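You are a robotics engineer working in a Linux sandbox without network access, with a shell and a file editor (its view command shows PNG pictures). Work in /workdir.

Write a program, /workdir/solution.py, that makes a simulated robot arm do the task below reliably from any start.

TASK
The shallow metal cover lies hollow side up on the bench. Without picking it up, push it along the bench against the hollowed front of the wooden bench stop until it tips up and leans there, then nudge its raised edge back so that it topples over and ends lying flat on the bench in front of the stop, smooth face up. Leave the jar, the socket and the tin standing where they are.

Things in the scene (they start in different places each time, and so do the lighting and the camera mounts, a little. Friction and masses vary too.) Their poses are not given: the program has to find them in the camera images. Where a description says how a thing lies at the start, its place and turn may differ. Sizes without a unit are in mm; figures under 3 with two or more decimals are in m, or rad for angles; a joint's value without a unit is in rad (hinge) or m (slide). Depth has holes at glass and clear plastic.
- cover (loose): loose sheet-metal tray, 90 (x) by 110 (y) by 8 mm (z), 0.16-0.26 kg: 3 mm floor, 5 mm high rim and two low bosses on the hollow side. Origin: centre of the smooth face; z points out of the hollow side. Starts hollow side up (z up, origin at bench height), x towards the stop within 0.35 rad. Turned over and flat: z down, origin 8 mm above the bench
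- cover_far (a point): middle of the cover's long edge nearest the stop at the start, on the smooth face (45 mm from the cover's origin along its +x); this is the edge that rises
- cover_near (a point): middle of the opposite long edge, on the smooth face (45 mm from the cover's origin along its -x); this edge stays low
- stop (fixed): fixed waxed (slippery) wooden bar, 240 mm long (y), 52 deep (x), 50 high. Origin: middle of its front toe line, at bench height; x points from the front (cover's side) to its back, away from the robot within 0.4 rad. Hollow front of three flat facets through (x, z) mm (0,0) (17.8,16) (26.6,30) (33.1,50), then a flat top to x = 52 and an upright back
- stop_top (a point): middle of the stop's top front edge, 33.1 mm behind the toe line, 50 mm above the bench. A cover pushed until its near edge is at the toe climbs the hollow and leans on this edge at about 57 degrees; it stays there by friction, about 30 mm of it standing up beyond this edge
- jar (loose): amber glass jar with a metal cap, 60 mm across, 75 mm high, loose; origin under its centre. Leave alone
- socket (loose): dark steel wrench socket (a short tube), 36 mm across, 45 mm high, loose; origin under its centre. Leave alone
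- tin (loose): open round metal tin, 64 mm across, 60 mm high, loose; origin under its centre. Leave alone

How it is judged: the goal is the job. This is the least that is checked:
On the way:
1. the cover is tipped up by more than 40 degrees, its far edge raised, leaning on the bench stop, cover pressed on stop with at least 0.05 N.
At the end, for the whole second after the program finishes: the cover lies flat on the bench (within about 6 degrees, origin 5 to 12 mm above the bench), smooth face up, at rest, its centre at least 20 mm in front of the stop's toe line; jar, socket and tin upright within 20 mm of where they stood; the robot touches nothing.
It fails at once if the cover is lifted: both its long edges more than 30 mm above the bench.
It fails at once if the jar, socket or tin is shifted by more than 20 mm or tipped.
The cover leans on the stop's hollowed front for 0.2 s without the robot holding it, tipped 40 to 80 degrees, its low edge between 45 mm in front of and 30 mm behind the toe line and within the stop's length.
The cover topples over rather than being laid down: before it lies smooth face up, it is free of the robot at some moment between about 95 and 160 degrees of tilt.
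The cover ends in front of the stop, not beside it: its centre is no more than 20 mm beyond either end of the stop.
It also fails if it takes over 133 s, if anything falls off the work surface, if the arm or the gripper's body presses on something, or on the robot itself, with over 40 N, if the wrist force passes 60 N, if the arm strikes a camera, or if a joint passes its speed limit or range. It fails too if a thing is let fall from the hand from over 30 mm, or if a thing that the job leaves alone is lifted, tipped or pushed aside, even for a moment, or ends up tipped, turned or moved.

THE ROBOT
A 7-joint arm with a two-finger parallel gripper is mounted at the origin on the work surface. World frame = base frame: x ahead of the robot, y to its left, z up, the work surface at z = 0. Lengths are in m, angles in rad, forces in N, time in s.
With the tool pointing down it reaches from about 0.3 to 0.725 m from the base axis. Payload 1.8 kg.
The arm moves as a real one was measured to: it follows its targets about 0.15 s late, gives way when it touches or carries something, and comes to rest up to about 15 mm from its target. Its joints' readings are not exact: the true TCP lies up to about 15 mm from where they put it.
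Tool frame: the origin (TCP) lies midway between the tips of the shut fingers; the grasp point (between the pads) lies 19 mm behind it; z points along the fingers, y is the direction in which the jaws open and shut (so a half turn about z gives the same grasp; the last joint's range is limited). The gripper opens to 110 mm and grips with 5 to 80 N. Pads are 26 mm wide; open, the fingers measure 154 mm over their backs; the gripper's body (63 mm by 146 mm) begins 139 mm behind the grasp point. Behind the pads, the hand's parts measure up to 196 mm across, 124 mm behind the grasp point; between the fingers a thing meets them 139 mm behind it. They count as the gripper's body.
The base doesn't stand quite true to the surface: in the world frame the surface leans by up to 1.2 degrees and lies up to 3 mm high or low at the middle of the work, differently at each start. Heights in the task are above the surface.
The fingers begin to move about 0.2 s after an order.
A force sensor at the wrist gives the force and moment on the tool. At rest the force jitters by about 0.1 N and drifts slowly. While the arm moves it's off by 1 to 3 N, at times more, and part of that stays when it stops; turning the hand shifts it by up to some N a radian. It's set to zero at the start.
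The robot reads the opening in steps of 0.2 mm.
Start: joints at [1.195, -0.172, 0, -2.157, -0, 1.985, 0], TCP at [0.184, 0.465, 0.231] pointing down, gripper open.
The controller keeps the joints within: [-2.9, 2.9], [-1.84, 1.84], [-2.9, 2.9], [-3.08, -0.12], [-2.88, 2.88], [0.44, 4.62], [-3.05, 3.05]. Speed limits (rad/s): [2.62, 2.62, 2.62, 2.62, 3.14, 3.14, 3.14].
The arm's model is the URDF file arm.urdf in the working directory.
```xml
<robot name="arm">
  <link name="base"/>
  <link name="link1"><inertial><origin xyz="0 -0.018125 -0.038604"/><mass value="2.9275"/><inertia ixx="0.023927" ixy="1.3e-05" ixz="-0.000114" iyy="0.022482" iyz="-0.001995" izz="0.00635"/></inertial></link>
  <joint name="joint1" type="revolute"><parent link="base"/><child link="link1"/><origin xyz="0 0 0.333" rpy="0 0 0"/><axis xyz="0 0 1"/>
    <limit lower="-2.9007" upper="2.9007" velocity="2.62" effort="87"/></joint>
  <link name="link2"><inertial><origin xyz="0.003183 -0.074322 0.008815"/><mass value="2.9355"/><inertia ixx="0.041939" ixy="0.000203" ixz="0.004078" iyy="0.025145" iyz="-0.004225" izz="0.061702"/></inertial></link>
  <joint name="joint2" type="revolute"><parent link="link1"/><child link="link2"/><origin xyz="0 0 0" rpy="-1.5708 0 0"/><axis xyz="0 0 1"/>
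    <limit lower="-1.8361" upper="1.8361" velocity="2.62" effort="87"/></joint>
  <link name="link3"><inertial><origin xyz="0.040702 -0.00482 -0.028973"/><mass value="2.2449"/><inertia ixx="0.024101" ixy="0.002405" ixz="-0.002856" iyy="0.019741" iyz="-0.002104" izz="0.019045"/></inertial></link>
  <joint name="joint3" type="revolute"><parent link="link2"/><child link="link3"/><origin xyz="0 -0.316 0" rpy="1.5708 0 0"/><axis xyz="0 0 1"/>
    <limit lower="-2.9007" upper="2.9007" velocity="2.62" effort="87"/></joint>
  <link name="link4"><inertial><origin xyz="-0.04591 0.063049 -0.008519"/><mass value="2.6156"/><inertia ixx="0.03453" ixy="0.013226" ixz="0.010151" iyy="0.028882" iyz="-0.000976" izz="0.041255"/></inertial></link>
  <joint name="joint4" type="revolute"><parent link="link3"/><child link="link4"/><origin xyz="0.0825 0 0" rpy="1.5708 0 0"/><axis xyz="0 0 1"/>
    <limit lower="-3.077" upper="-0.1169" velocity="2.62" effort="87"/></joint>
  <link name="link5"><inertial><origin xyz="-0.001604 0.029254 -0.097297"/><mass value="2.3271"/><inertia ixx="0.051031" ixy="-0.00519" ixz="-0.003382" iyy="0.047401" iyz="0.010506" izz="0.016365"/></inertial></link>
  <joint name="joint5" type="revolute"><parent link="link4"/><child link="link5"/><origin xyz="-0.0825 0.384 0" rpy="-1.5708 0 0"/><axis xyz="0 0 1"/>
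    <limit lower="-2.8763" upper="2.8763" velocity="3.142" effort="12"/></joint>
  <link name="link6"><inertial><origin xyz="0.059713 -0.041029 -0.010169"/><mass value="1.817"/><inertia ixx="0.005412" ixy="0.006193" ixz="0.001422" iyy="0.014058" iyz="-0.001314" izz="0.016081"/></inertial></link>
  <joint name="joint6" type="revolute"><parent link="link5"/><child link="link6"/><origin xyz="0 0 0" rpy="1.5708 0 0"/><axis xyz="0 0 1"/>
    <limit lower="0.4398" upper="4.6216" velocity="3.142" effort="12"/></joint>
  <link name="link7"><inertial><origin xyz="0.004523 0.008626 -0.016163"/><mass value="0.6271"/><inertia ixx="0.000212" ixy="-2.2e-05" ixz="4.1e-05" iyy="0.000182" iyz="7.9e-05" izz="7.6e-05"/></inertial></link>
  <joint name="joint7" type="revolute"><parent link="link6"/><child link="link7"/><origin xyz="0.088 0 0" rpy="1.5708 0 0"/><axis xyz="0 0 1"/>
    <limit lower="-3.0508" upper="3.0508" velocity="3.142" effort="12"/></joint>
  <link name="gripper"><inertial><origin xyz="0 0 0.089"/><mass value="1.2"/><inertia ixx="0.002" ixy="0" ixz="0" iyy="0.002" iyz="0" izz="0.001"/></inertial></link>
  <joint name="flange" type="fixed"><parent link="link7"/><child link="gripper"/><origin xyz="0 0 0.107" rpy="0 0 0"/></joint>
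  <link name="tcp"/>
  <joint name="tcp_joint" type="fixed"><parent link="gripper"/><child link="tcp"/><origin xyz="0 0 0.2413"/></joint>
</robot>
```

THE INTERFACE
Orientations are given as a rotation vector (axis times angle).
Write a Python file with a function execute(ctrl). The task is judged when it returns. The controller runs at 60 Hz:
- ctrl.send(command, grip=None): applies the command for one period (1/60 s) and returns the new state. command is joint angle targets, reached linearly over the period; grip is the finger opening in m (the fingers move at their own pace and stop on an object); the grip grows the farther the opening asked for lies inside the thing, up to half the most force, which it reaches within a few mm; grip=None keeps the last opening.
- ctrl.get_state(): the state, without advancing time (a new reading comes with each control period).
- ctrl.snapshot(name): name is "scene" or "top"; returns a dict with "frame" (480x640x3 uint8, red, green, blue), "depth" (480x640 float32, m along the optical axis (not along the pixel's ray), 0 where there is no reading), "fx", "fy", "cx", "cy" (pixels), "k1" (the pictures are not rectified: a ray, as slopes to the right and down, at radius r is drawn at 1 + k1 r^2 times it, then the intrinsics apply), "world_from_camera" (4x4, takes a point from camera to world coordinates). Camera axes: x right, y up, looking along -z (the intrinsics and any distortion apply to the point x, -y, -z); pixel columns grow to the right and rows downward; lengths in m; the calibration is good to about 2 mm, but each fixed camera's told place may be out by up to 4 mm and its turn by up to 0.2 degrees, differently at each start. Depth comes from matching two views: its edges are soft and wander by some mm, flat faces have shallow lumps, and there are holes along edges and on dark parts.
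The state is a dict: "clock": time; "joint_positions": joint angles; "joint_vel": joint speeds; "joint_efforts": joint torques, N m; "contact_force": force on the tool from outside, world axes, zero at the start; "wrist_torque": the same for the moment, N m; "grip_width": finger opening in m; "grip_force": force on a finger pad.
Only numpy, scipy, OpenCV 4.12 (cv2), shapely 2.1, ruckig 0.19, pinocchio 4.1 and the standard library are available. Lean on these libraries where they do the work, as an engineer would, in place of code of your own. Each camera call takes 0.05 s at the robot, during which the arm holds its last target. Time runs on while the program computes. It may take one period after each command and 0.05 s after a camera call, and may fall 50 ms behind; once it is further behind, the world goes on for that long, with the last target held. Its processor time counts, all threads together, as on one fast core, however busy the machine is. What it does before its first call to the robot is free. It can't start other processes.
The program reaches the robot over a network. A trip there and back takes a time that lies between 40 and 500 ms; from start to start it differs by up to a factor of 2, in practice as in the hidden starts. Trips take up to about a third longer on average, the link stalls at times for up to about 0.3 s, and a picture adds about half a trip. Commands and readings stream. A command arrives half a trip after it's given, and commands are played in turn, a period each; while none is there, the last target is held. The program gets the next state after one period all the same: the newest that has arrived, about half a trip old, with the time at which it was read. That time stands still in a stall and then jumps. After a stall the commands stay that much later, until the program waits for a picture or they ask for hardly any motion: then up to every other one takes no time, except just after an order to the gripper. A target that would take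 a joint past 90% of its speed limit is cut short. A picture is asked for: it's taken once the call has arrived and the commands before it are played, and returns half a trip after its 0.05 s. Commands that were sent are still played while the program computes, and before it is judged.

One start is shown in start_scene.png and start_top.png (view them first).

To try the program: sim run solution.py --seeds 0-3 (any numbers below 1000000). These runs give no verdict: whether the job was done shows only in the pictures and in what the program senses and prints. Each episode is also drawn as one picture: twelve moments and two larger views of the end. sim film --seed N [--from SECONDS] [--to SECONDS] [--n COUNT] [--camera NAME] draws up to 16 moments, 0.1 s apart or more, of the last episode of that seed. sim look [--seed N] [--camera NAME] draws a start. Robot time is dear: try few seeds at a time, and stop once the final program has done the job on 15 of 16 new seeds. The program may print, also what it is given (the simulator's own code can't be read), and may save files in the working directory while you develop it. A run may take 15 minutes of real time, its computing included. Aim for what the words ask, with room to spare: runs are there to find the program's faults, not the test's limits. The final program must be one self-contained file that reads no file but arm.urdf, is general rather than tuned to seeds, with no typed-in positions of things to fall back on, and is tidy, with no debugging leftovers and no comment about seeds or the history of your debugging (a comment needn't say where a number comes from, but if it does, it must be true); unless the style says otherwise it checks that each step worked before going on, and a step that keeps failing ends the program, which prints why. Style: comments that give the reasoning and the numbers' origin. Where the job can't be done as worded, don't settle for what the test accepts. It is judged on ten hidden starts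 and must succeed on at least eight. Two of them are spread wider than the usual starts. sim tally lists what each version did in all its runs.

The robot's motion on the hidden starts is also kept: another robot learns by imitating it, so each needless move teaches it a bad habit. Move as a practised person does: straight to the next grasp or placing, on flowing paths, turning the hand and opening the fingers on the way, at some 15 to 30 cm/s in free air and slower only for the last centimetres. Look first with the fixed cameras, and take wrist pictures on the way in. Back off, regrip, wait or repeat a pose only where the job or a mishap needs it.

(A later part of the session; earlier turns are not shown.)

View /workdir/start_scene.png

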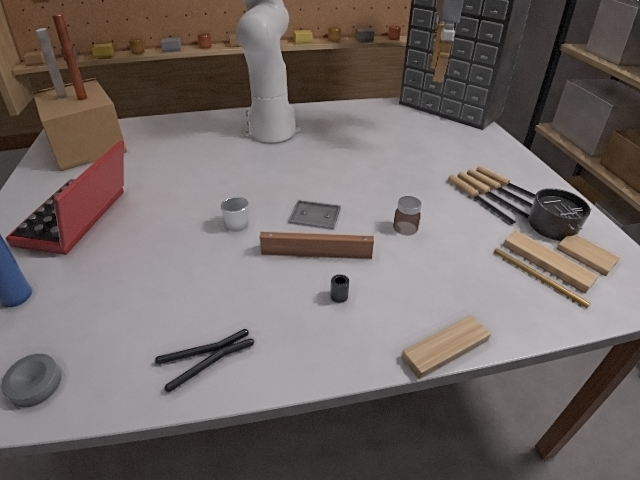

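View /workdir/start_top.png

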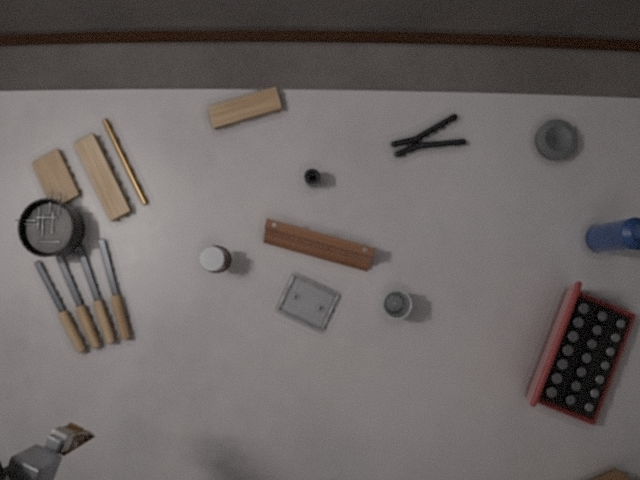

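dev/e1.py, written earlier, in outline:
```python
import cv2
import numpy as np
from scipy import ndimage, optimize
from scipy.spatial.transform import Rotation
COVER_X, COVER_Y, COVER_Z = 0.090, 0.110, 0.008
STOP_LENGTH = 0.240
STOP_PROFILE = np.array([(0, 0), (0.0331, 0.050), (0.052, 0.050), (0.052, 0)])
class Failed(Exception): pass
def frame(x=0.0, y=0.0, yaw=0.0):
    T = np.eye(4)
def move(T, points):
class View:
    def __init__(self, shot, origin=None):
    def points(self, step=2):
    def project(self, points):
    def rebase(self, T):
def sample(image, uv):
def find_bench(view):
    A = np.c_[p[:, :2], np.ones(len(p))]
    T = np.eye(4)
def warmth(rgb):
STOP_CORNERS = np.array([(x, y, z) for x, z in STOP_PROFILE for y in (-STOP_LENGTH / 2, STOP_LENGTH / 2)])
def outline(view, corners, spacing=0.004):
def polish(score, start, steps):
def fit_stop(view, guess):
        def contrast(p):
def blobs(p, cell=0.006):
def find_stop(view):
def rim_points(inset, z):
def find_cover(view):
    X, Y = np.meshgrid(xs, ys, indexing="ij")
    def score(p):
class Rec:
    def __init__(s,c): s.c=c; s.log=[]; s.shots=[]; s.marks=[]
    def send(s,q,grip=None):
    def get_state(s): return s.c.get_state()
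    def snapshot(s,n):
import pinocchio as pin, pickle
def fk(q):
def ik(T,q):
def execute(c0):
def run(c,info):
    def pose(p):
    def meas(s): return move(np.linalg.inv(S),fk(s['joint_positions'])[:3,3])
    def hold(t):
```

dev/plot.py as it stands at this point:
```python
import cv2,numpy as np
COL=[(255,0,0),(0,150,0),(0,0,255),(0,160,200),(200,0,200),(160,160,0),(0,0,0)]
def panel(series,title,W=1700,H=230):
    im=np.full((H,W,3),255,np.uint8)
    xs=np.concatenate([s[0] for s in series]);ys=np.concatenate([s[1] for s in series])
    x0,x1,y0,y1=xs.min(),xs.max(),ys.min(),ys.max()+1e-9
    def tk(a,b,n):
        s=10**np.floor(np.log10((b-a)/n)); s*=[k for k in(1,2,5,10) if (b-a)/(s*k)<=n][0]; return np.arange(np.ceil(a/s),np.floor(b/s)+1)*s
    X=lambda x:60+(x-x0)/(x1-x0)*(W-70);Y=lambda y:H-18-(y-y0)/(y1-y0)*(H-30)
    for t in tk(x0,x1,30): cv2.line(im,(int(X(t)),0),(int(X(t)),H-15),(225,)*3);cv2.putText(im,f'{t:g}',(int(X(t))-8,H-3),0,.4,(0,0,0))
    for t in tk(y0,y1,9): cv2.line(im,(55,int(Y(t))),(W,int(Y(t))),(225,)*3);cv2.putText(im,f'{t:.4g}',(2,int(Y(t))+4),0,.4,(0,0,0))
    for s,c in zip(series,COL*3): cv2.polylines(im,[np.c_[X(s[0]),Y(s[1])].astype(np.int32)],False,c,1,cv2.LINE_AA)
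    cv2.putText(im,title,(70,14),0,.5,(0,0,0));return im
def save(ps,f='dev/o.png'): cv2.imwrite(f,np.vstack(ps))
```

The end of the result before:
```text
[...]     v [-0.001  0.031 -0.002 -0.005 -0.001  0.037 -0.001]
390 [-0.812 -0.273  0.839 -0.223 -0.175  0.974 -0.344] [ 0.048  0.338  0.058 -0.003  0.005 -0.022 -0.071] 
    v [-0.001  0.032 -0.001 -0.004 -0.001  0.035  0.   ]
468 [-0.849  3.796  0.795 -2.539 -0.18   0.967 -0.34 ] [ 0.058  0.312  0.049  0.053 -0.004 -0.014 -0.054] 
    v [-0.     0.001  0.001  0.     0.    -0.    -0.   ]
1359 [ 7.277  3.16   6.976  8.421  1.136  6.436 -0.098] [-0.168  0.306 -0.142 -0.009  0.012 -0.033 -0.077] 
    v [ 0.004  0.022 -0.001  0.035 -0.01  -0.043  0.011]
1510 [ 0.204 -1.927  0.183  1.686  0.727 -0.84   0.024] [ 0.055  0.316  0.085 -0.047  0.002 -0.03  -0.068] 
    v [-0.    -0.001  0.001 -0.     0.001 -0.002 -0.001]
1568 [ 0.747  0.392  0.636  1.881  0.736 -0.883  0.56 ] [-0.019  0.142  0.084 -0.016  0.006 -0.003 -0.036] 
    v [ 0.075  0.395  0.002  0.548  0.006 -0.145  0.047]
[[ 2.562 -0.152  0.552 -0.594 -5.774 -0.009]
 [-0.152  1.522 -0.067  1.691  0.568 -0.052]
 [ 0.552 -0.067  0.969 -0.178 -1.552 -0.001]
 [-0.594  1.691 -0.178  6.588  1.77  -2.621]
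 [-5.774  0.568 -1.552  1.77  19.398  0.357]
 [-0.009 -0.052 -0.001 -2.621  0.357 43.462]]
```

```bash
cd /workdir; cat > dev/a6.py <<'E'
import sys; sys.path.insert(0,'dev')
from e1 import *
np.set_printoptions(precision=1,suppress=True,linewidth=160)
d=pickle.load(open('data/e1.pk','rb'));S=d['info']['S']
sc=View(d['shots'][1][2]); sc.rebase(find_bench(sc)); ps,_=fit_stop(sc,[0.6075,0.0232,0.3594]); sc.rebase(frame(*ps))
ims=[]
for n,k,s,st in d['shots'][2:]:
    if n!='scene' or k not in(228,469,1498):continue
    v=View(s,sc.pose); T=np.linalg.inv(S)@fk(st['joint_positions']); T[:3,3]+=[-.003,.010,-.007]
    # image and depth in the plane of the fingers' front faces
    Y,Z=np.meshgrid(np.arange(-.09,.09,.0003),np.arange(-.17,.02,.0003))
    uv=v.project(move(T,np.stack([np.full_like(Y,.013),-Y,Z],-1))).astype('f4')
    im=cv2.remap(s['frame'][...,::-1].copy(),uv[...,0],uv[...,1],cv2.INTER_CUBIC)
    for g in np.arange(-.08,.09,.01): im[::3,int((g+.09)/.0003)]=(0,255,0)
    for g in np.arange(-.16,.02,.02): im[int((g+.17)/.0003),::3]=(0,255,0)
    p,_=v.points(1); D=np.full((480,640),np.nan,'f4'); D[s['depth']>0]=move(np.linalg.inv(T),p)[:,0]-.013
    D=cv2.remap(D,uv[...,0],uv[...,1],cv2.INTER_NEAREST)
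    h=cv2.applyColorMap(np.clip(np.nan_to_num(D)/.02*128+128,0,255).astype('u1'),cv2.COLORMAP_TURBO);h[np.isnan(D)]=255
    ims.append(np.vstack([im,h]))
cv2.imwrite('dev/o2.png',np.hstack(ims))
E
python3 dev/a6.py
```

View /workdir/dev/o2.png

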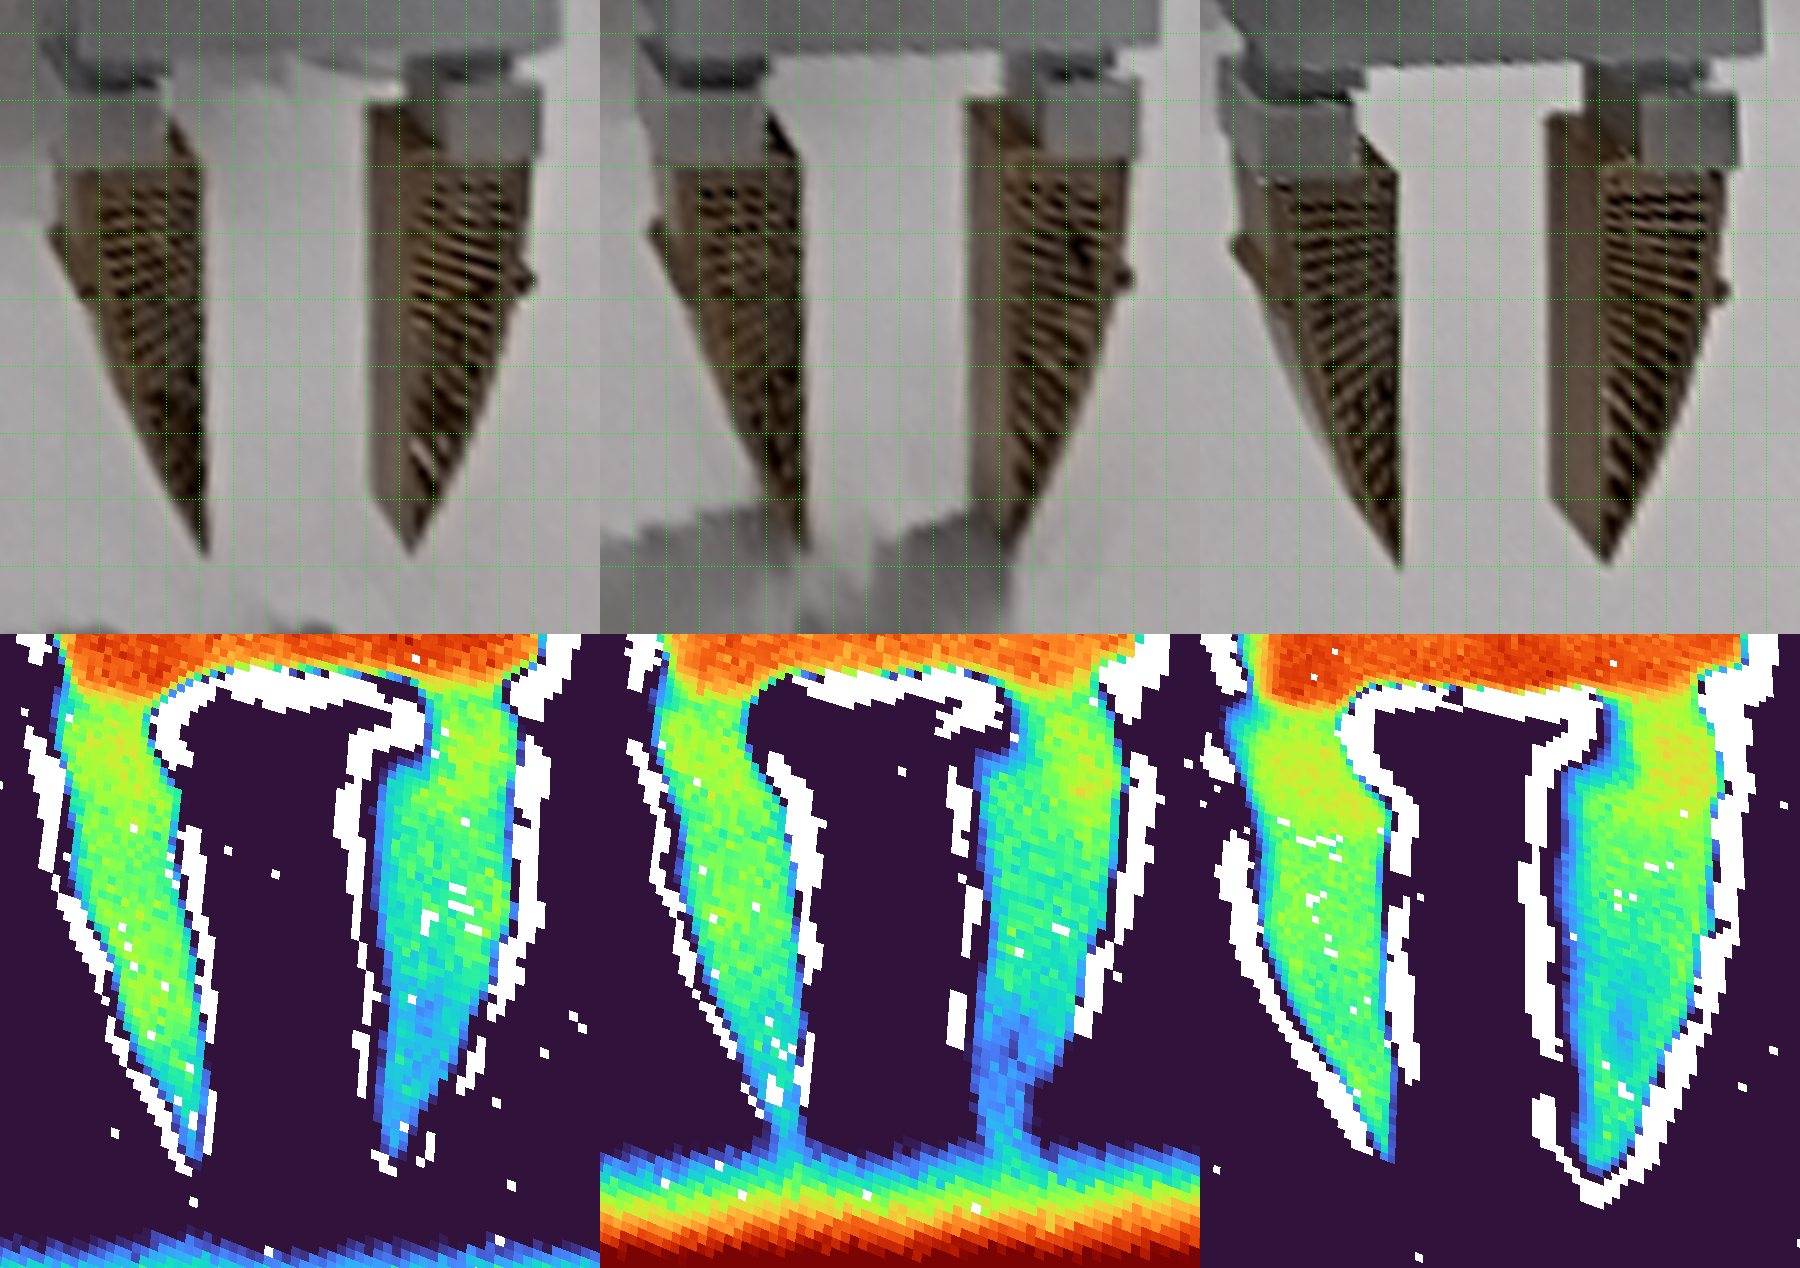

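```bash
cd /workdir; cat > solution.py <<'E'
"""Turn the metal cover over by pushing it up the bench stop and toppling it back.

1. Find the bench, the stop and the cover with the fixed cameras.
2. Touch the bench behind the cover and look at the fingers there. The joint readings are
   out by up to 15 mm, and the edge to be pushed is only 8 mm high.
3. Push with both fingertips, just clear of the bench, until the low edge meets the toe.
4. Let go, pass over the cover, and look whether it leans.
5. Draw its raised edge back past the balance point, lift away, and look how it lies.

Positions are in the stop's frame unless said otherwise: origin in the middle of the toe line,
x into the stop, z up from the bench. Units are m, rad, N and s.
"""
import cv2
import numpy as np
import pinocchio as pin
import ruckig
from scipy import interpolate, ndimage, optimize

DT = 1 / 60

# Sizes from the task description.
COVER_X, COVER_Y, COVER_Z = 0.090, 0.110, 0.008
STOP_LENGTH = 0.240
STOP_TOP = np.array([0.0331, 0.050])
STOP_BACK = 0.052
HALF_PAD = 0.013

STOP_CORNERS = np.array([(x, y, z) for y in (-STOP_LENGTH / 2, STOP_LENGTH / 2) for x, z in
                         [(0, 0), STOP_TOP, (STOP_BACK, STOP_TOP[1]), (STOP_BACK, 0)]])
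LEAN = np.arctan2(STOP_TOP[1], STOP_TOP[0])  # the cover's tilt with its low edge at the toe

# A finger's thickness at some heights above its tip, read off a scene camera picture.
FINGER_PROFILE = [(0.0, 0.001), (0.020, 0.010), (0.040, 0.018), (0.060, 0.025), (0.080, 0.031)]

# Two fingertips this far apart square the cover up as they push, and leave 20 mm of its
# 110 mm edge to spare on either side.
OPENING = 0.070


class Failed(Exception):
    """A step did not work; the message says why."""


def planar(x=0.0, y=0.0, yaw=0.0):
    T = np.eye(4)
    T[:3, :3] = pin.rpy.rpyToMatrix(0.0, 0.0, float(yaw))
    T[:2, 3] = x, y
    return T


def transform(T, points):
    return np.asarray(points) @ T[:3, :3].T + T[:3, 3]


# ---------------------------------------------------------------- seeing

class View:
    """A picture, with the camera's pose in the frame in which points are given and returned."""

    def __init__(self, shot, pose=None):
        self.shot = shot
        self.pose = shot["world_from_camera"] if pose is None else pose
        rgb = shot["frame"].astype(np.float32)
        self.warmth = rgb[..., 0] - rgb[..., 2]  # wood is warm; bench and shadows are grey
        self.brightness = np.log(rgb.mean(axis=2) + 5)  # steps in it don't depend on the light

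    def rebase(self, T):
        """From now on use the frame whose pose in the present frame is T."""
        self.pose = np.linalg.inv(T) @ self.pose

    def points(self, step):
        """The depth readings of every step-th row and column, as points."""
        s = self.shot
        v, u = np.nonzero(s["depth"][::step, ::step])
        v, u = v * step, u * step
        drawn = np.c_[(u - s["cx"]) / s["fx"], (v - s["cy"]) / s["fy"]]
        ray = drawn
        for _ in range(5):
            ray = drawn / (1 + s["k1"] * np.sum(ray ** 2, axis=1, keepdims=True))
        ray = np.c_[ray[:, 0], -ray[:, 1], -np.ones(len(ray))]
        return transform(self.pose, ray * s["depth"][v, u][:, None])

    def project(self, points):
        s = self.shot
        c = (points - self.pose[:3, 3]) @ self.pose[:3, :3]
        x, y = -c[..., 0] / c[..., 2], c[..., 1] / c[..., 2]
        k = 1 + s["k1"] * (x * x + y * y)
        return np.stack([s["cx"] + s["fx"] * x * k, s["cy"] + s["fy"] * y * k], axis=-1)

    def outline(self, corners):
        """Points 4 mm apart on a convex body's silhouette, and the outward pixel direction."""
        uv = self.project(corners)
        hull = cv2.convexHull(uv.astype(np.float32), returnPoints=False).ravel()
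        points, normals = [], []
        for a, b in zip(hull, np.roll(hull, -1)):
            n = max(1, int(np.linalg.norm(corners[b] - corners[a]) / 0.004))
            points.append(corners[a] + np.outer((np.arange(n) + 0.5) / n, corners[b] - corners[a]))
            du, dv = (uv[b] - uv[a]) / np.linalg.norm(uv[b] - uv[a])
            normals.append(np.tile([dv, -du], (n, 1)))
        return np.vstack(points), np.vstack(normals)


def sample(image, uv):
    return ndimage.map_coordinates(image, [uv[..., 1], uv[..., 0]], order=1, mode="nearest")


def maximise(score, start, steps):
    """The nearest maximum of score, to a twentieth of the steps, and its value."""
    n = len(start)
    options = dict(initial_simplex=np.vstack([np.zeros(n), np.eye(n)]), xatol=0.05, fatol=np.inf)
    best = optimize.minimize(lambda d: -score(start + d * steps), np.zeros(n),
                             method="Nelder-Mead", options=options)
    return start + best.x * steps, -best.fun


def find_bench(view):
    """The frame on the bench below the world's origin, from a plane through the arm's reach."""
    p = view.points(4)
    p = p[(p[:, 0] > 0.3) & (np.hypot(p[:, 0], p[:, 1]) < 0.8) & (abs(p[:, 1]) < 0.35)]
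    A = np.c_[p[:, :2], np.ones(len(p))]
    on_bench = abs(p[:, 2]) < 0.02
    for band in (0.008, 0.005, 0.004, 0.004):  # ends at twice the depth noise seen on the bench
        plane = np.linalg.lstsq(A[on_bench], p[on_bench, 2], rcond=None)[0]
        on_bench = abs(p[:, 2] - A @ plane) < band
    T = np.eye(4)
    T[:3, :3] = pin.exp3(np.array([plane[1], -plane[0], 0.0]))
    T[2, 3] = plane[2]
    return T


def fit_stop(view, guess):
    """Refine the stop's (x, y, yaw) on its outline, which is far sharper in colour than in depth."""
    points, normals = view.outline(transform(planar(*guess), STOP_CORNERS))
    points = transform(np.linalg.inv(planar(*guess)), points)

    def contrast(pose):
        uv = view.project(transform(planar(*pose), points))
        return np.mean(sample(image, uv - gap * normals) - sample(image, uv + gap * normals))

    pose = np.array(guess)
    for gap in (3.0, 1.0):  # pixels to either side of the outline: coarse, then fine
        image = cv2.GaussianBlur(view.warmth, (0, 0), 0.8 * gap)
        pose, score = maximise(contrast, pose, gap * np.array([0.002, 0.002, 0.01]))
    return pose, score


def find_stop(view):
    """The stop's (x, y, yaw) on the bench: the bar of its height and length that is wooden."""
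    p = view.points(2)
    p = p[(p[:, 2] > 0.030) & (p[:, 2] < 0.065) & (np.hypot(p[:, 0], p[:, 1]) < 0.9), :2]
    cells = tuple(((p + 0.9) / 0.006).astype(int).T)
    grid = np.zeros((301, 301), bool)
    grid[cells] = True
    labels = ndimage.label(grid, np.ones((3, 3)))[0][cells]
    found = []
    for label in np.unique(labels):
        centre, size, angle = cv2.minAreaRect(p[labels == label].astype(np.float32))
        yaw = np.radians(angle + (90 if size[0] > size[1] else 0))
        yaw = (yaw + np.pi / 2) % np.pi - np.pi / 2
        if abs(max(size) - STOP_LENGTH) < 0.03 and min(size) < 0.06 and abs(yaw) < 1.0:
            # The part higher than 30 mm lies from 27 to 52 mm behind the toe.
            toe = np.array(centre) - 0.039 * np.array([np.cos(yaw), np.sin(yaw)])
            found.append(fit_stop(view, (*toe, yaw)))
    if not found:
        raise Failed("the top camera shows no bar of the stop's size")
    return max(found, key=lambda fit: fit[1])[0]


def cover_sides(inset, z):
    """16 points along each of the cover's four sides, in its own frame."""
    half = np.array([COVER_X, COVER_Y]) / 2
    sides = np.full((2, 2, 16, 3), float(z))
    for across, along in ((0, 1), (1, 0)):
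        sides[across, :, :, across] = np.array([[-1], [1]]) * (half[across] - inset)
        sides[across, :, :, along] = np.linspace(-1, 1, 16) * (half[along] - 0.006)
    return sides.reshape(4, 16, 3)


def find_cover(view):
    """The (x, y, yaw) of the cover lying hollow side up in front of the stop.

    It is too thin to show well in depth, and may look darker or brighter than the bench, but
    its rim draws a thin dark line. So look for four such lines that make its rectangle.
    """
    cell, pad = 0.002, 37  # the padding is the cover's half diagonal, in cells
    x, y = np.meshgrid(np.arange(-0.32, 0.0, cell), np.arange(-0.22, 0.22, cell), indexing="ij")
    plan = sample(view.brightness, view.project(np.dstack([x, y, np.full_like(x, COVER_Z / 2)])))
    lines = cv2.morphologyEx(cv2.GaussianBlur(plan, (0, 0), 1.0), cv2.MORPH_BLACKHAT, np.ones((7, 7)))
    lines = np.pad(np.minimum(lines, 0.10), pad)  # capped, so that one black thing can't win
    rim = cover_sides(0.001, COVER_Z / 2)
    best, guess = 0.0, None
    for yaw in np.arange(-0.8, 0.81, 0.05):
        shifts = np.round(transform(planar(yaw=yaw), rim)[..., :2] / cell).astype(int) + pad
        sides = [sum(lines[i:i + x.shape[0], j:j + x.shape[1]] for i, j in side) / len(side)
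                 for side in shifts]
        score = np.prod(sides, axis=0)
        at = np.unravel_index(score.argmax(), score.shape)
        if score[at] > best:
            best, guess = score[at], np.array([x[at], y[at], yaw])
    if best ** 0.25 < 0.035:
        raise Failed("the top camera shows no cover lying in front of the stop")

    image = cv2.GaussianBlur(view.brightness, (0, 0), 0.8)
    both = np.array([cover_sides(-0.005, COVER_Z / 2), rim])

    def contrast(pose):
        outside, on_rim = sample(image, view.project(transform(planar(*pose), both)))
        return np.mean(outside - on_rim)

    return maximise(contrast, guess, np.array([0.002, 0.002, 0.02]))[0]


def find_fingers(view, tool):
    """How far along x and y the fingers are from the tool pose, whose height must be right."""
    points, normals = [], []
    for side in (-1, 1):
        corners = [(x, side * (OPENING / 2 + y), -height) for height, thickness in FINGER_PROFILE
                   for x in (-HALF_PAD, HALF_PAD) for y in (0, thickness)]
        p, n = view.outline(transform(tool, corners))
        real = p[:, 2] < tool[2, 3] + FINGER_PROFILE[-1][0] - 0.005  # the model's cut end is no edge
        points.append(p[real])
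        normals.append(n[real])
    points, normals = np.vstack(points), np.vstack(normals)
    image = cv2.GaussianBlur(view.brightness, (0, 0), 0.6)

    def contrast(shift):
        uv = view.project(points + (shift @ np.eye(2, 3))[..., None, :])
        step = sample(image, uv + normals) - sample(image, uv - normals)
        return np.mean(np.tanh(step / 0.6), axis=-1)

    shifts = np.mgrid[-0.03:0.031:0.002, -0.03:0.031:0.002].reshape(2, -1).T
    shift, score = maximise(contrast, shifts[contrast(shifts).argmax()], np.full(2, 0.001))
    print("fingers", shift, score)
    if score < 0.3:
        raise Failed("the scene camera does not show the fingers where they should be")
    return shift


# ---------------------------------------------------------------- moving

class Arm:
    """Moves the tool through poses (x, y, z, rotation vector) in the stop's frame.

    With no rotation the tool points down and the fingertips stand in a line along the stop.

    The arm is a soft spring (at the fingertips 2.5 mm per N forwards and 1 mm per N upwards),
    and its readings come back too late for tight feedback. So each target is moved by what the
    spring needs to overcome inertia, damping, friction and load. The numbers below were fitted
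    to logged targets, joint readings and joint efforts.
    """
    JOINT_STIFFNESS = np.diag([40, 30, 50, 25, 35, 25, 10])
    JOINT_DAMPING = np.diag([4, 6, 5, 5, 3, 2, 1])
    FLANGE_STIFFNESS = np.diag([750, 750, 750, 15, 15, 15])
    FLANGE_DAMPING = np.diag([37, 37, 37, 2, 2, 2])
    FRICTION = np.array([0.75, 0.9, 0.75, 0.95, 0.7, 0.9, 0.45])
    EXTRA_WEIGHT = 1.8  # at the flange, beyond what the controller holds up
    DOWN = np.diag([1.0, -1.0, -1.0])

    def __init__(self, ctrl):
        self.ctrl = ctrl
        self.model = pin.buildModelFromUrdf("arm.urdf")
        self.data = self.model.createData()
        self.tcp, self.flange = self.model.getFrameId("tcp"), self.model.getFrameId("gripper")
        self.state = ctrl.get_state()
        self.q = np.array(self.state["joint_positions"])
        self.velocity, self.sliding, self.torque = np.zeros((3, 7))
        self.stop = np.eye(4)  # the stop's frame, in the world as the joint readings have it

    def tool(self, q):
        pin.framesForwardKinematics(self.model, self.data, q)
        return self.data.oMf[self.tcp].homogeneous

    def jacobian(self, q, frame):
        return pin.computeFrameJacobian(self.model, self.data, q, frame, pin.LOCAL_WORLD_ALIGNED)

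    def pose(self):
        """The pose last asked for."""
        T = np.linalg.inv(self.stop) @ self.tool(self.q)
        return np.r_[T[:3, 3], pin.log3(T[:3, :3] @ self.DOWN)]

    def measured(self):
        """The tool's frame by the newest reading."""
        return np.linalg.inv(self.stop) @ self.tool(np.array(self.state["joint_positions"]))

    def force(self):
        return np.array(self.state["contact_force"]) @ self.stop[:3, :3]

    def correct(self, shift):
        """Take note that the tool really is this far from where the readings put it."""
        self.stop[:3, 3] -= self.stop[:3, :3] @ shift

    def solve(self, pose):
        """Joint angles near the present ones. Joint 3 stays put, which keeps the elbow up."""
        position = transform(self.stop, pose[:3])
        rotation = self.stop[:3, :3] @ pin.exp3(pose[3:]) @ self.DOWN
        q, free = self.q.copy(), np.arange(7) != 2
        for _ in range(3):
            T = self.tool(q)
            error = np.r_[position - T[:3, 3], pin.log3(rotation @ T[:3, :3].T)]
            q[free] += np.linalg.solve(self.jacobian(q, self.tcp)[:, free], error)
        if np.max(abs(q - self.q)) > 2.0 * DT:
            raise Failed("the path leads out of the arm's reach")
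        return q

    def step(self, pose, push=0.0):
        """Spend one period going to pose, against a load of push newtons along x."""
        q = self.solve(pose)
        velocity = (q - self.q) / DT
        self.sliding = np.clip(self.sliding + (q - self.q) / 0.002, -1, 1)  # turns over in 4 mrad
        J = self.jacobian(q, self.flange)
        inertia = pin.rnea(self.model, self.data, q, velocity, (velocity - self.velocity) / DT).copy()
        inertia -= pin.computeGeneralizedGravity(self.model, self.data, q)
        torque = (inertia + (self.JOINT_DAMPING + J.T @ self.FLANGE_DAMPING @ J) @ velocity
                  + self.FRICTION * self.sliding + self.EXTRA_WEIGHT * J[2]
                  + push * self.stop[:3, 0] @ self.jacobian(q, self.tcp)[:3])
        self.torque += 0.25 * (torque - self.torque)  # keeps the targets smooth
        stiffness = self.JOINT_STIFFNESS + J.T @ self.FLANGE_STIFFNESS @ J
        self.q, self.velocity = q, velocity
        self.state = self.ctrl.send(q + np.linalg.solve(stiffness, self.torque), OPENING)

    def path(self, controls, speeds):
        """Yield a pose per period along the B-spline from here through the control poses.

        speeds lists (distance left, top speed up to there), ending at distance 0; a further
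        entry's speed, if any, is kept up at the end instead of stopping.
        """
        controls = np.array([self.pose()] + [np.r_[c, np.zeros(6 - len(c))] for c in controls])
        degree = min(3, len(controls) - 1)
        knots = np.r_[np.zeros(degree), np.linspace(0, 1, len(controls) - degree + 1), np.ones(degree)]
        curve = interpolate.BSpline(knots, controls, degree)
        u = np.linspace(0, 1, 400)
        along = np.r_[0, np.cumsum(np.linalg.norm(np.diff(curve(u)[:, :3], axis=0), axis=1))]
        curve = interpolate.CubicSpline(along, curve(u))

        timer, goal, now = ruckig.Ruckig(1, DT), ruckig.InputParameter(1), ruckig.OutputParameter(1)
        goal.max_acceleration, goal.max_jerk = [0.6], [5.0]
        goal.current_position = [0.0]
        for i, (left, speed) in enumerate(speeds):
            following = speeds[i + 1][1] if i + 1 < len(speeds) else 0.0
            goal.target_position, goal.max_velocity = [along[-1] - left], [speed]
            goal.target_velocity = [min(speed, following)]
            result = ruckig.Result.Working
            while result == ruckig.Result.Working:
                result = timer.update(goal, now)
                now.pass_to_input(goal)
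                yield curve(now.new_position[0])

    def follow(self, controls, speeds):
        for pose in self.path(controls, speeds):
            self.step(pose)

    def look(self, camera, pose=None):
        """Take a picture, after 0.15 s in which the arm catches up with its target."""
        here = self.pose()
        for _ in range(9):
            self.step(here)
        view = View(self.ctrl.snapshot(camera), pose)
        self.state = self.ctrl.get_state()
        return view


# ---------------------------------------------------------------- the job

# The hand leans 2 degrees towards the stop while it pushes, more than its own error of about
# 1 degree, so that the leading corners of the fingertips are the lowest.
PUSH_TURN = (0.0, 0.035, 0.0)
SKIM = 0.001


def tip_height(tool):
    """The height of the lowest corner of the fingertips."""
    corners = [(x, y, 0) for x in (-HALF_PAD, HALF_PAD) for y in (-OPENING / 2, OPENING / 2)]
    return transform(tool, corners)[:, 2].min()


def touch_down(arm, x, y):
    """Swing over to (x, y), come down until the tips meet the bench, and learn its height."""
    slow_from, deepest = 0.022, -0.030
    start = arm.pose()
    over = np.array([x, y, 0.17, *PUSH_TURN])
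    controls = [(start + over) / 2, over] + [(x, y, z, *PUSH_TURN) for z in (0.08, 0.03, deepest)]
    lifts = []
    for pose in arm.path(controls, [(slow_from - deepest, 0.28), (0.0, 0.016)]):
        arm.step(pose)
        height = tip_height(arm.measured())
        if height < 0.04:
            lifts.append(arm.force()[2])
            if len(lifts) > 6 and min(lifts[-3:]) > np.median(lifts) + 2.5:
                break
    else:
        raise Failed("the fingertips did not meet the bench")
    arm.correct([0, 0, -height])
    print("touch", height)
    arm.follow([(x, y, SKIM, *PUSH_TURN)], [(0.0, 0.06)])


def push(arm, y):
    at_toe = -HALF_PAD - COVER_Z * np.sin(LEAN)
    end = at_toe + 0.005
    start = arm.pose()
    rest = arm.force()[2]
    controls = [(start[0] + 0.02, y, SKIM, *PUSH_TURN), (start[0] + 0.05, y, SKIM, *PUSH_TURN), (end, y, SKIM, *PUSH_TURN)]
    trim = 0.0
    for pose in arm.path(controls, [(0.03, 0.06), (0.0, 0.035)]):
        rubbing = max(0.0, arm.force()[2] - rest - 1.5)
        error = SKIM - tip_height(arm.measured()) + 0.001 * rubbing
        trim = np.clip(trim + 0.8 * DT * error, -0.005, 0.005)
        pose[2] += trim
        arm.step(pose, np.interp(pose[0], [start[0], -0.11, -0.08], [0.0, 1.0, 2.5]))
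        if np.linalg.norm(arm.force()) > 25:
            raise Failed("the push is blocked")


def execute(ctrl):
    arm = Arm(ctrl)
    top, scene = View(ctrl.snapshot("top")), View(ctrl.snapshot("scene"))
    bench = find_bench(top)
    top.rebase(bench)
    stop = find_stop(top)
    top.rebase(planar(*stop))
    scene.rebase(find_bench(scene))
    scene.rebase(planar(*fit_stop(scene, stop)[0]))
    arm.stop = bench @ planar(*stop)
    cover = find_cover(top)
    print("stop", stop, "cover", cover)
    edge = transform(planar(*cover), [(-COVER_X / 2, s * COVER_Y / 2, 0) for s in (-1, 1)])
    y = edge[:, 1].mean()
    touch_down(arm, edge[:, 0].min() - HALF_PAD - 0.025, y)
    view = arm.look("scene", scene.pose)
    arm.correct([*find_fingers(view, arm.measured()), 0])
    push(arm, y)
    arm.follow([(-0.040, y, 0.003), (-0.035, y, 0.06), (0.0, y, 0.12), (0.078, y, 0.125), (0.078, y, 0.060)], [(0.0, 0.16)])
    arm.look("scene", scene.pose)
    arm.follow([(0.062, y, 0.060), (0.04, y, 0.078), (0.0, y, 0.080), (-0.025, y, 0.08), (-0.025, y, 0.14)], [(0.06, 0.07), (0.0, 0.16)])
    arm.look("scene", scene.pose)
E
cat > dev/replica.py <<'E'
"""My own rough model of arm+cover+stop, vision mocked."""
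import sys; sys.path[:0]=['.','dev']
import numpy as np, mujoco, pinocchio as pin, xml.etree.ElementTree as ET, collections
import solution as so
def build(r,p):
    u=ET.parse('arm.urdf').getroot();L={l.get('name'):l for l in u.findall('link')};s='';n=0
    def inert(l,extra=0):
        i=l.find('inertial');I=i.find('inertia').attrib
        return f'<inertial pos="{i.find("origin").get("xyz")}" mass="{float(i.find("mass").get("value"))+extra}" fullinertia="{I["ixx"]} {I["iyy"]} {I["izz"]} {I["ixy"]} {I["ixz"]} {I["iyz"]}"/>'
    fr=np.array([.78,.9,.8,.97,.74,.92,.47])*r.uniform(1-p['fv'],1+p['fv'],7)
    for k,j in enumerate(u.findall('joint')[:7]):
        o=j.find('origin');s+=f'<body pos="{o.get("xyz")}" euler="{o.get("rpy")}"><joint axis="0 0 1" armature="0.1" frictionloss="{fr[k]}" solreffriction="0.004 1" solimpfriction="0.99 0.999 0.001"/>'+inert(L[f'link{k+1}'])
    mesh=''
    for sg,nm in((-1,'a'),(1,'b')):
        mesh+=f'<mesh name="{nm}" vertex="'+' '.join(f'{x} {sg*(so.OPENING/2+y)} {.2413-h}' for h,t in so.FINGER_PROFILE for x in(-.013,.013) for y in(0,t+.001))+'"/>'
    s+='<body name="g" pos="0 0 .107">'+inert(L['gripper'])+''.join(f'<geom name="f{m}" type="mesh" mesh="{m}" friction="{p["mf"]}" priority="2"/>' for m in 'ab')+'</body>'*8
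    pr=[(0,0),(.0178,.016),(.0266,.03),(.0331,.05)];st=''
    for k in range(3):
        (a,b),(c,d)=pr[k],pr[k+1]
        mesh+=f'<mesh name="s{k}" vertex="'+' '.join(f'{x} {y} {z}' for x,z in((a,b),(c,d),(.052,d),(.052,b)) for y in(-.12,.12))+'"/>';st+=f'<geom type="mesh" mesh="s{k}" friction="{p["ms"]}" priority="1"/>'
    cv='<geom type="box" size=".045 .055 .0015" pos="0 0 .0015"/>'+''.join(f'<geom type="box" size=".0015 .055 .0025" pos="{g*.0435} 0 .0055"/><geom type="box" size=".042 .0015 .0025" pos="0 {g*.0535} .0055"/>' for g in(-1,1))
    m=p['m'];c=p['cover'];S=p['stop']
    return mujoco.MjModel.from_xml_string(f'''<mujoco><compiler angle="radian"/><option timestep="0.00166667" cone="elliptic" impratio="10" integrator="implicitfast"/><default><geom friction="{p["mb"]}" solref="0.006 1"/></default><asset>{mesh}</asset><worldbody>{s}<geom type="plane" size="2 2 1"/>
<body pos="{S[0]} {S[1]} 0" euler="0 0 {S[2]}">{st}</body><body name="c" pos="{c[0]} {c[1]} 0" euler="0 0 {c[2]}"><freejoint/><inertial pos="0 0 .0023" mass="{m}" diaginertia="{m*.0011} {m*.00075} {m*.00185}"/>{cv}</body></worldbody></mujoco>''')
class Ctrl:
    def __init__(s,seed,**kw):
        r=s.r=np.random.default_rng(seed)
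        p=dict(fv=.25,mf=r.uniform(.8,1.1),ms=r.uniform(.08,.2),mb=r.uniform(.45,.8),m=r.uniform(.16,.26),stop=[r.uniform(.54,.68),r.uniform(-.15,.18),r.uniform(-.45,.45)],rel=[r.uniform(-.13,-.09),r.uniform(-.04,.04),r.uniform(-.42,.42)],half=int(r.integers(8,17)));p.update(kw)
        s.S=so.planar(*p['stop']);c=so.transform(s.S,[*p['rel'][:2],0]);p['cover']=[c[0],c[1],p['stop'][2]+p['rel'][2]];s.p=p
        s.m=build(r,p);s.d=mujoco.MjData(s.m);s.dq=r.uniform(-.007,.007,7)
        s.cmd=np.array([1.195,-.172,0,-2.157,0,1.985,0]);s.d.qpos[:7]=s.cmd+s.dq;s.pend=collections.deque([s.cmd]*p['half']);s.log=[];s.states=[];s.g=s.m.body('g').id;s.fb=np.zeros(3);s.marks=[]
        for _ in range(40):s.tick(s.cmd)
    def tick(s,c):
        m,d=s.m,s.d;s.pend.append(np.array(c));c=s.pend.popleft();F=np.zeros(3);A=so.Arm
        for k in range(10):
            mujoco.mj_step1(m,d);J=np.zeros((6,m.nv));mujoco.mj_jacBody(m,d,J[:3],J[3:],s.g);J=J[:,:7]
            e=s.cmd+(c-s.cmd)*(k+1)/10-(d.qpos[:7]-s.dq)
            d.qfrc_applied[:7]=d.qfrc_bias[:7]+(A.JOINT_STIFFNESS+J.T@A.FLANGE_STIFFNESS@J)@e-(A.JOINT_DAMPING+J.T@A.FLANGE_DAMPING@J)@d.qvel[:7]-1.8*J[2]
            mujoco.mj_step2(m,d)
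        mujoco.mj_rnePostConstraint(m,d);F=d.cfrc_ext[s.g,3:].copy();s.cmd=c
        s.fb=.8*s.fb+s.r.normal(0,1,3)*min(.5,.05+np.linalg.norm(d.qvel[:7]))
        s.states.append(dict(clock=d.time,joint_positions=d.qpos[:7]-s.dq,joint_vel=d.qvel[:7].copy(),contact_force=F+s.fb))
        Si=np.linalg.inv(s.S);R=Si[:3,:3]@d.body('c').xmat.reshape(3,3);pc=so.transform(Si,d.body('c').xpos)
        T=s.tool();touch=any(m.geom_bodyid[g]==s.g for k in d.contact for g in k.geom)
        s.log.append([d.time,*T[:3,3],so.tip_height(T),*(F@s.S[:3,:3]),*(pc-.045*R[:,0]),np.degrees(np.arccos(np.clip(R[2,2],-1,1))),np.arctan2(-R[0,1],R[1,1]),*pc,touch])
    def tool(s):
        T=np.eye(4);b=s.d.body('g');T[:3,:3]=b.xmat.reshape(3,3);T[:3,3]=b.xpos+.2413*T[:3,2];return np.linalg.inv(s.S)@T
    def get_state(s): return s.states[-1-s.p['half']]
    def send(s,c,g=None): s.last=c;s.tick(c);return s.get_state()
    def snapshot(s,n):
        for _ in range(3*s.p['half']+3):s.tick(getattr(s,'last',s.cmd))
        s.marks.append(len(s.log)-1)
        return dict(frame=np.zeros((4,4,3),'u1'),world_from_camera=np.eye(4))
def run(seed,**kw):
    c=Ctrl(seed,**kw);r=c.r
    so.find_bench=lambda v:np.eye(4)
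    st=np.array(c.p['stop'])+r.uniform(-1,1,3)*[.005,.005,.01]
    so.find_stop=lambda v:st;so.fit_stop=lambda v,g:(st,10);so.find_cover=lambda v:np.array(c.p['rel'])
    so.find_fingers=lambda v,T:(c.tool()[:2,3]-T[:2,3])+r.uniform(-1,1,2)*.004
    for k,f in dict(room_behind=lambda *a:1.,check_clear=lambda *a:None,is_leaning=lambda *a:True,check_turned=lambda *a:None).items():
        if hasattr(so,k):setattr(so,k,f)
    so.print=lambda *a:None
    try: so.execute(c)
    except so.Failed as e: print('FAILED',e)
    L=np.array(c.log);return c,L
def one(seed):
    c,L=run(seed);m=c.marks
    try:
        a=m[2];e=a+np.argmax(L[a:m[3],4]>.012);w=L[a:e];w2=w[(w[:,11]>35)&(w[:,16]>0)]
        return f"{seed} mb{c.p['mb']:.2f} ms{c.p['ms']:.2f} T{L[-1,0]:.1f} touchF {L[:a,7].max():.0f} h {w[:-30,4].min()*1e3:.1f}..{w[:-30,4].max()*1e3:.1f} hend {w2[:,4].mean()*1e3:.1f} Fx {w[:,5].min():.1f} Fz {w[:,7].max():.1f} lowmax {w[:,8].max()*1e3:.1f} lean {L[m[3],11]:.1f} low {L[m[3],8]*1e3:.1f} yaw {L[m[3],12]:.2f} dy {(L[m[3],14]-L[m[3],2])*1e3:.0f} hand {(L[m[3],[1,4]]*1e3).round()} lasttouch {L[L[:,16]>0][-1,11]:.0f} end {L[-1,11]:.0f} {(L[-1,13:16]*1e3).round()}"
    except Exception as x: return f'{seed} {x!r}'
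if __name__=='__main__':
    if len(sys.argv)>2:
        import multiprocessing as mp
        for l in mp.Pool(4).map(one,range(int(sys.argv[1]),int(sys.argv[2]))):print(l)
    else:
        from plot import *
        c,L=run(int(sys.argv[1]));L=L[200:];t=L[:,0];print(c.p)
        save([panel([(t,L[:,1]*1e3),(t,L[:,8]*1e3),(t,L[:,3]*1e3)],'x hand, low edge, z'),panel([(t,np.minimum(L[:,4]*1e3,12)),(t,L[:,10]*1e3)],'tip h, low edge z'),panel([(t,L[:,k]) for k in(5,6,7)],'F'),panel([(t,L[:,11]),(t,np.degrees(L[:,12]))],'tilt,yaw')])
E
time python3 dev/replica.py 0 16; python3 dev/replica.py 0
```

View /workdir/dev/o.png

```text
FAILED the push is blocked
FAILED the push is blocked
FAILED the push is blocked
FAILED the push is blocked
FAILED the push is blocked
FAILED the push is blocked
FAILED the push is blocked
FAILED the push is blocked
{'fv': 0.25, 'mf': 0.9910885061964364, 'ms': 0.11237440565166444, 'mb': 0.4643407333776682, 'm': 0.1616527635528529, 'stop': [0.6538578334880382, 0.1512093405016481, 0.09597219819046193], 'rel': [-0.10082013756064007, 0.00348999931723383, 0.36546083598172524], 'half': 10, 'cover': [np.float64(0.553167220831122), np.float64(0.1450221961073773), 0.4614330341721872]}
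multiprocessing.pool.RemoteTraceback: 
"""
Traceback (most recent call last):
  File "/workdir/dev/replica.py", line 67, in one
    c,L=run(seed);m=c.marks
        ~~~^^^^^^
  File "/workdir/dev/replica.py", line 55, in run
    c=Ctrl(seed,**kw);r=c.r
  File "/workdir/dev/replica.py", line 30, in __init__
    s.m=build(r,p);s.d=mujoco.MjData(s.m);s.dq=r.uniform(-.007,.007,7)
        ~~~~~^^^^^
  File "/workdir/dev/replica.py", line 23, in build
        return mujoco.MjModel.from_xml_string(f'''<mujoco><compiler angle="radian"/><option timestep="0.00166667" cone="elliptic" impratio="10" integrator="implicitfast"/><default><geom friction="{p["mb"]}" solref="0.006 1"/></default><asset>{mesh}</asset><worldbody>{s}<geom type="plane" size="2 2 1"/>
               ~~~~~~~~~~~~~~~~~~~~~~~~~~~~~~^^^^^^^^^^^^^^^^^^^^^^^^^^^^^^^^^^^^^^^^^^^^^^^^^^^^^^^^^^^^^^^^^^^^^^^^^^^^^^^^^^^^^^^^^^^^^^^^^^^^^^^^^^^^^^^^^^^^^^^^^^^^^^^^^^^^^^^^^^^^^^^^^^^^^^^^^^^^^^^^^^^^^^^^^^^^^^^^^^^^^^^^^^^^^^^^^^^^^^^^^^^^^^^^^^^^^^^^^^^^^^^^^^^^^^^^^^^^^^^^^^^^^^^^^^^^^^^^^^
ValueError: Error: inertia must satisfy A + B >= C; use 'balanceinertia' to fix
Element name 'c', id 10, line 2
"""

The above exception was the direct cause of the following exception:

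Traceback (most recent call last):
  File "/workdir/dev/replica.py", line 75, in <module>
    for l in mp.Pool(4).map(one,range(int(sys.argv[1]),int(sys.argv[2]))):print(l)
             ~~~~~~~~~~~~~~^^^^^^^^^^^^^^^^^^^^^^^^^^^^^^^^^^^^^^^^^^^^^^
ValueError: Error: inertia must satisfy A + B >= C; use 'balanceinertia' to fix
Element name 'c', id 10, line 2

real	0m3.415s
user	0m9.276s
sys	0m0.233s
```

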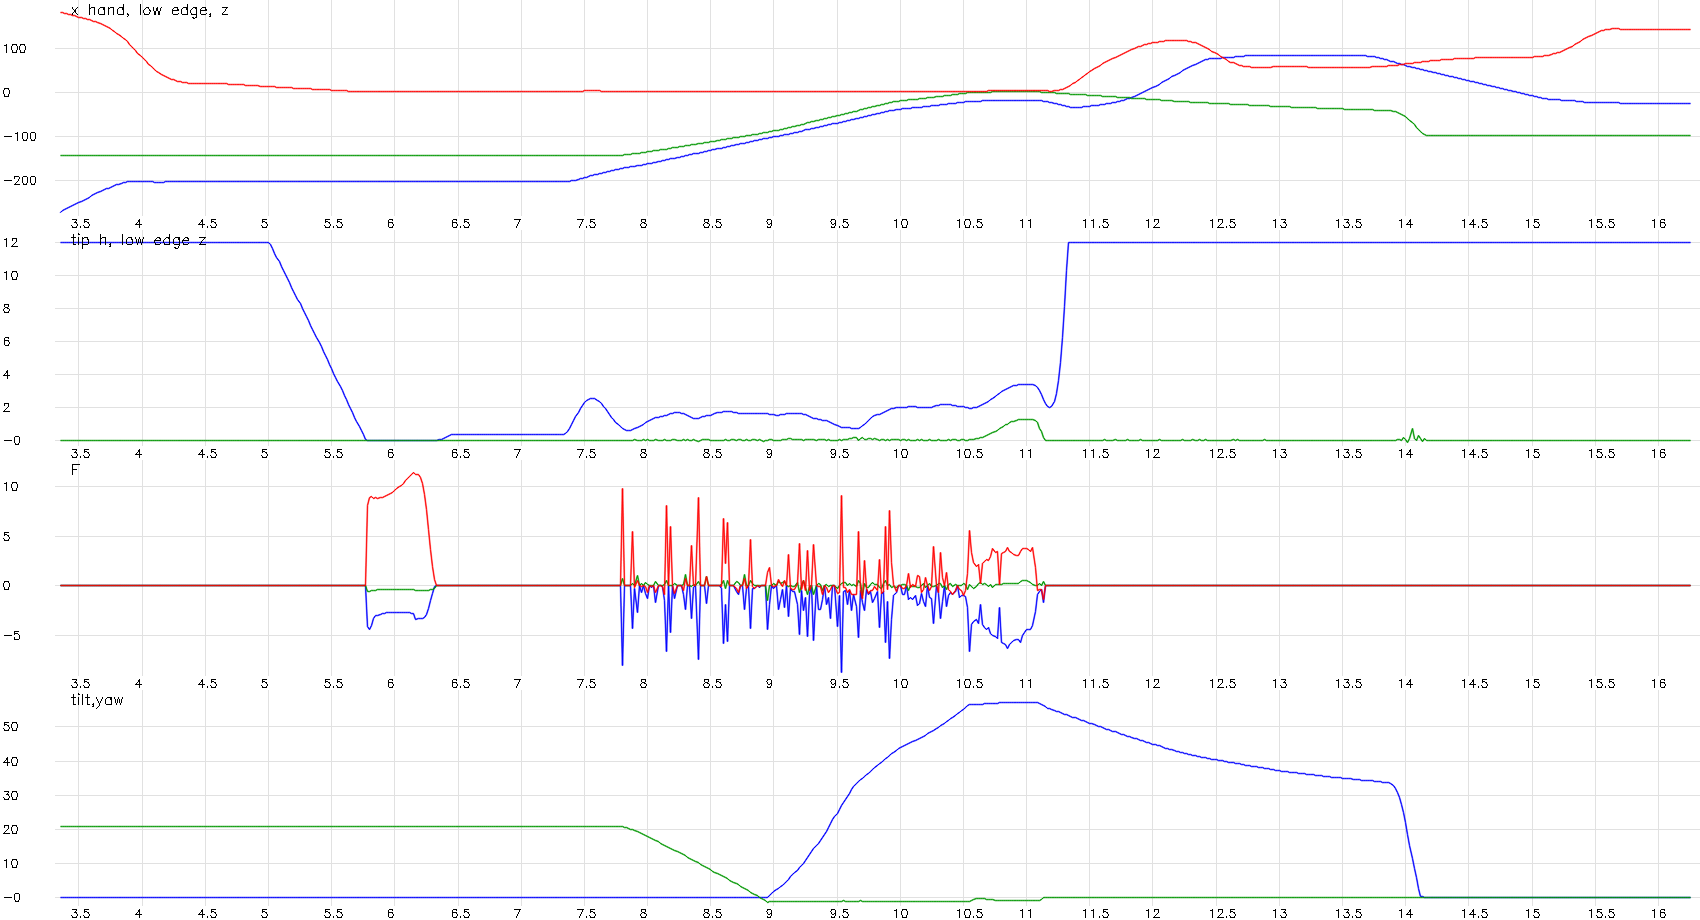

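```bash
cd /workdir; sed -i 's/{m\*.00185}/{m*.0018}/; s/solref="0.006 1"/solref="0.012 1" solimp="0.95 0.99 0.001"/; s/impratio="10"/impratio="10" noslip_iterations="3"/' dev/replica.py
cat > dev/wrap.py <<'E'

_execute=execute
_step=Arm.step
_L=[]
def _lstep(self,pose,*a,**k):
    _step(self,pose,*a,**k); T=self.measured()
    _L.append(np.r_[self.state['clock'],pose,T[:3,3],tip_height(T),self.force(),pin.log3(T[:3,:3]@self.DOWN)])
Arm.step=_lstep
_look=Arm.look
_V=[]
def _llook(self,*a,**k):
    v=_look(self,*a,**k); _V.append((len(_L),v.shot,v.pose,self.measured())); return v
Arm.look=_llook
def execute(c0):
    import pickle
    c=Rec(c0); _L.clear(); _V.clear()
    try: _execute(c)
    finally:
        k=int(abs(c.shots[0][2]["world_from_camera"][0,3])*1e6); print('log',k)
        pickle.dump(dict(log=c.log,shots=c.shots,L=np.array(_L),V=_V),open(f'/workdir/data/r{k}.pk','wb'))
E
cat > dev/go.sh <<'E'
cd /workdir; cat solution.py dev/rec.py dev/wrap.py > dev/logged.py; sim run dev/logged.py --seeds $1
E
cat > dev/show.py <<'E'
import sys; sys.path[:0]=['.','dev']
import pickle; from solution import *; from plot import *
ps=[];ims=[]
for k in sys.argv[1:]:
    d=pickle.load(open(f'data/r{k}.pk','rb'));L=d['L'];i=np.arange(len(L))[120:];L=L[120:];H=900//3 if len(sys.argv)==2 else 170
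    ps+=[panel([(i,L[:,1]*1e3),(i,L[:,7]*1e3),(i,L[:,3]*1e3),(i,L[:,10]*1e3)],k+' x des, x meas, z des, tip',H=H),panel([(i,np.clip(L[:,3]*1e3,-4,10)),(i,np.clip(L[:,10]*1e3,-4,10))],'z des, tip',H=H),panel([(i,L[:,k]) for k in(11,12,13)],'F',H=H)]
    if len(sys.argv)==2: ps.append(panel([(i,np.clip(L[:,k],-.1,.1)) for k in(14,15,16)],'rot'))
    r=[]
    for n,s,pose,T in d['V'][:3]:
        v=View(s,pose);c0=v.project(np.array([-.05,0,.04])).round().astype(int)-[75,65]
        r.append(cv2.resize(s['frame'][c0[1]:c0[1]+130,c0[0]:c0[0]+150,::-1],None,fx=4,fy=4,interpolation=cv2.INTER_CUBIC)); print(k,n,(T[:3,3]*1e3).round(1))
    ims.append(np.hstack(r+[0*r[0]]*(3-len(r))))
save(ps);cv2.imwrite('dev/o2.png',np.vstack(ims))
E
sh dev/go.sh 1
```

```text
seed 1: stopped at 11.29 s: the program stopped with an error, or used up its computing time (11.29 s, 0.1 s of it while the program computed)
  peaks (forces smoothed over 0.04 s; joint_speed as a share of its limit): {'wrist_N': 27.46, 'joint_speed': 0.29}
  printed:
    Traceback (most recent call last):
      File "/workdir/dev/logged.py", line 459, in execute
        try: _execute(c)
             ~~~~~~~~^^^
      File "/workdir/dev/logged.py", line 431, in execute
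        push(arm, y)
        ~~~~^^^^^^^^
      File "/workdir/dev/logged.py", line 411, in push
        raise Failed("the push is blocked")
    program.Failed: the push is blocked
    stop [0.60756194 0.02320764 0.3594562 ] cover [-0.11213843 -0.00975371 -0.0600055 ]
    touch 0.006970925080030537
    fingers [-0.00618149  0.01342389] 0.7461281418800354
    log 543637
seed 1 drawn, picture: /workdir/pics/film_8_1.png
1 run
```

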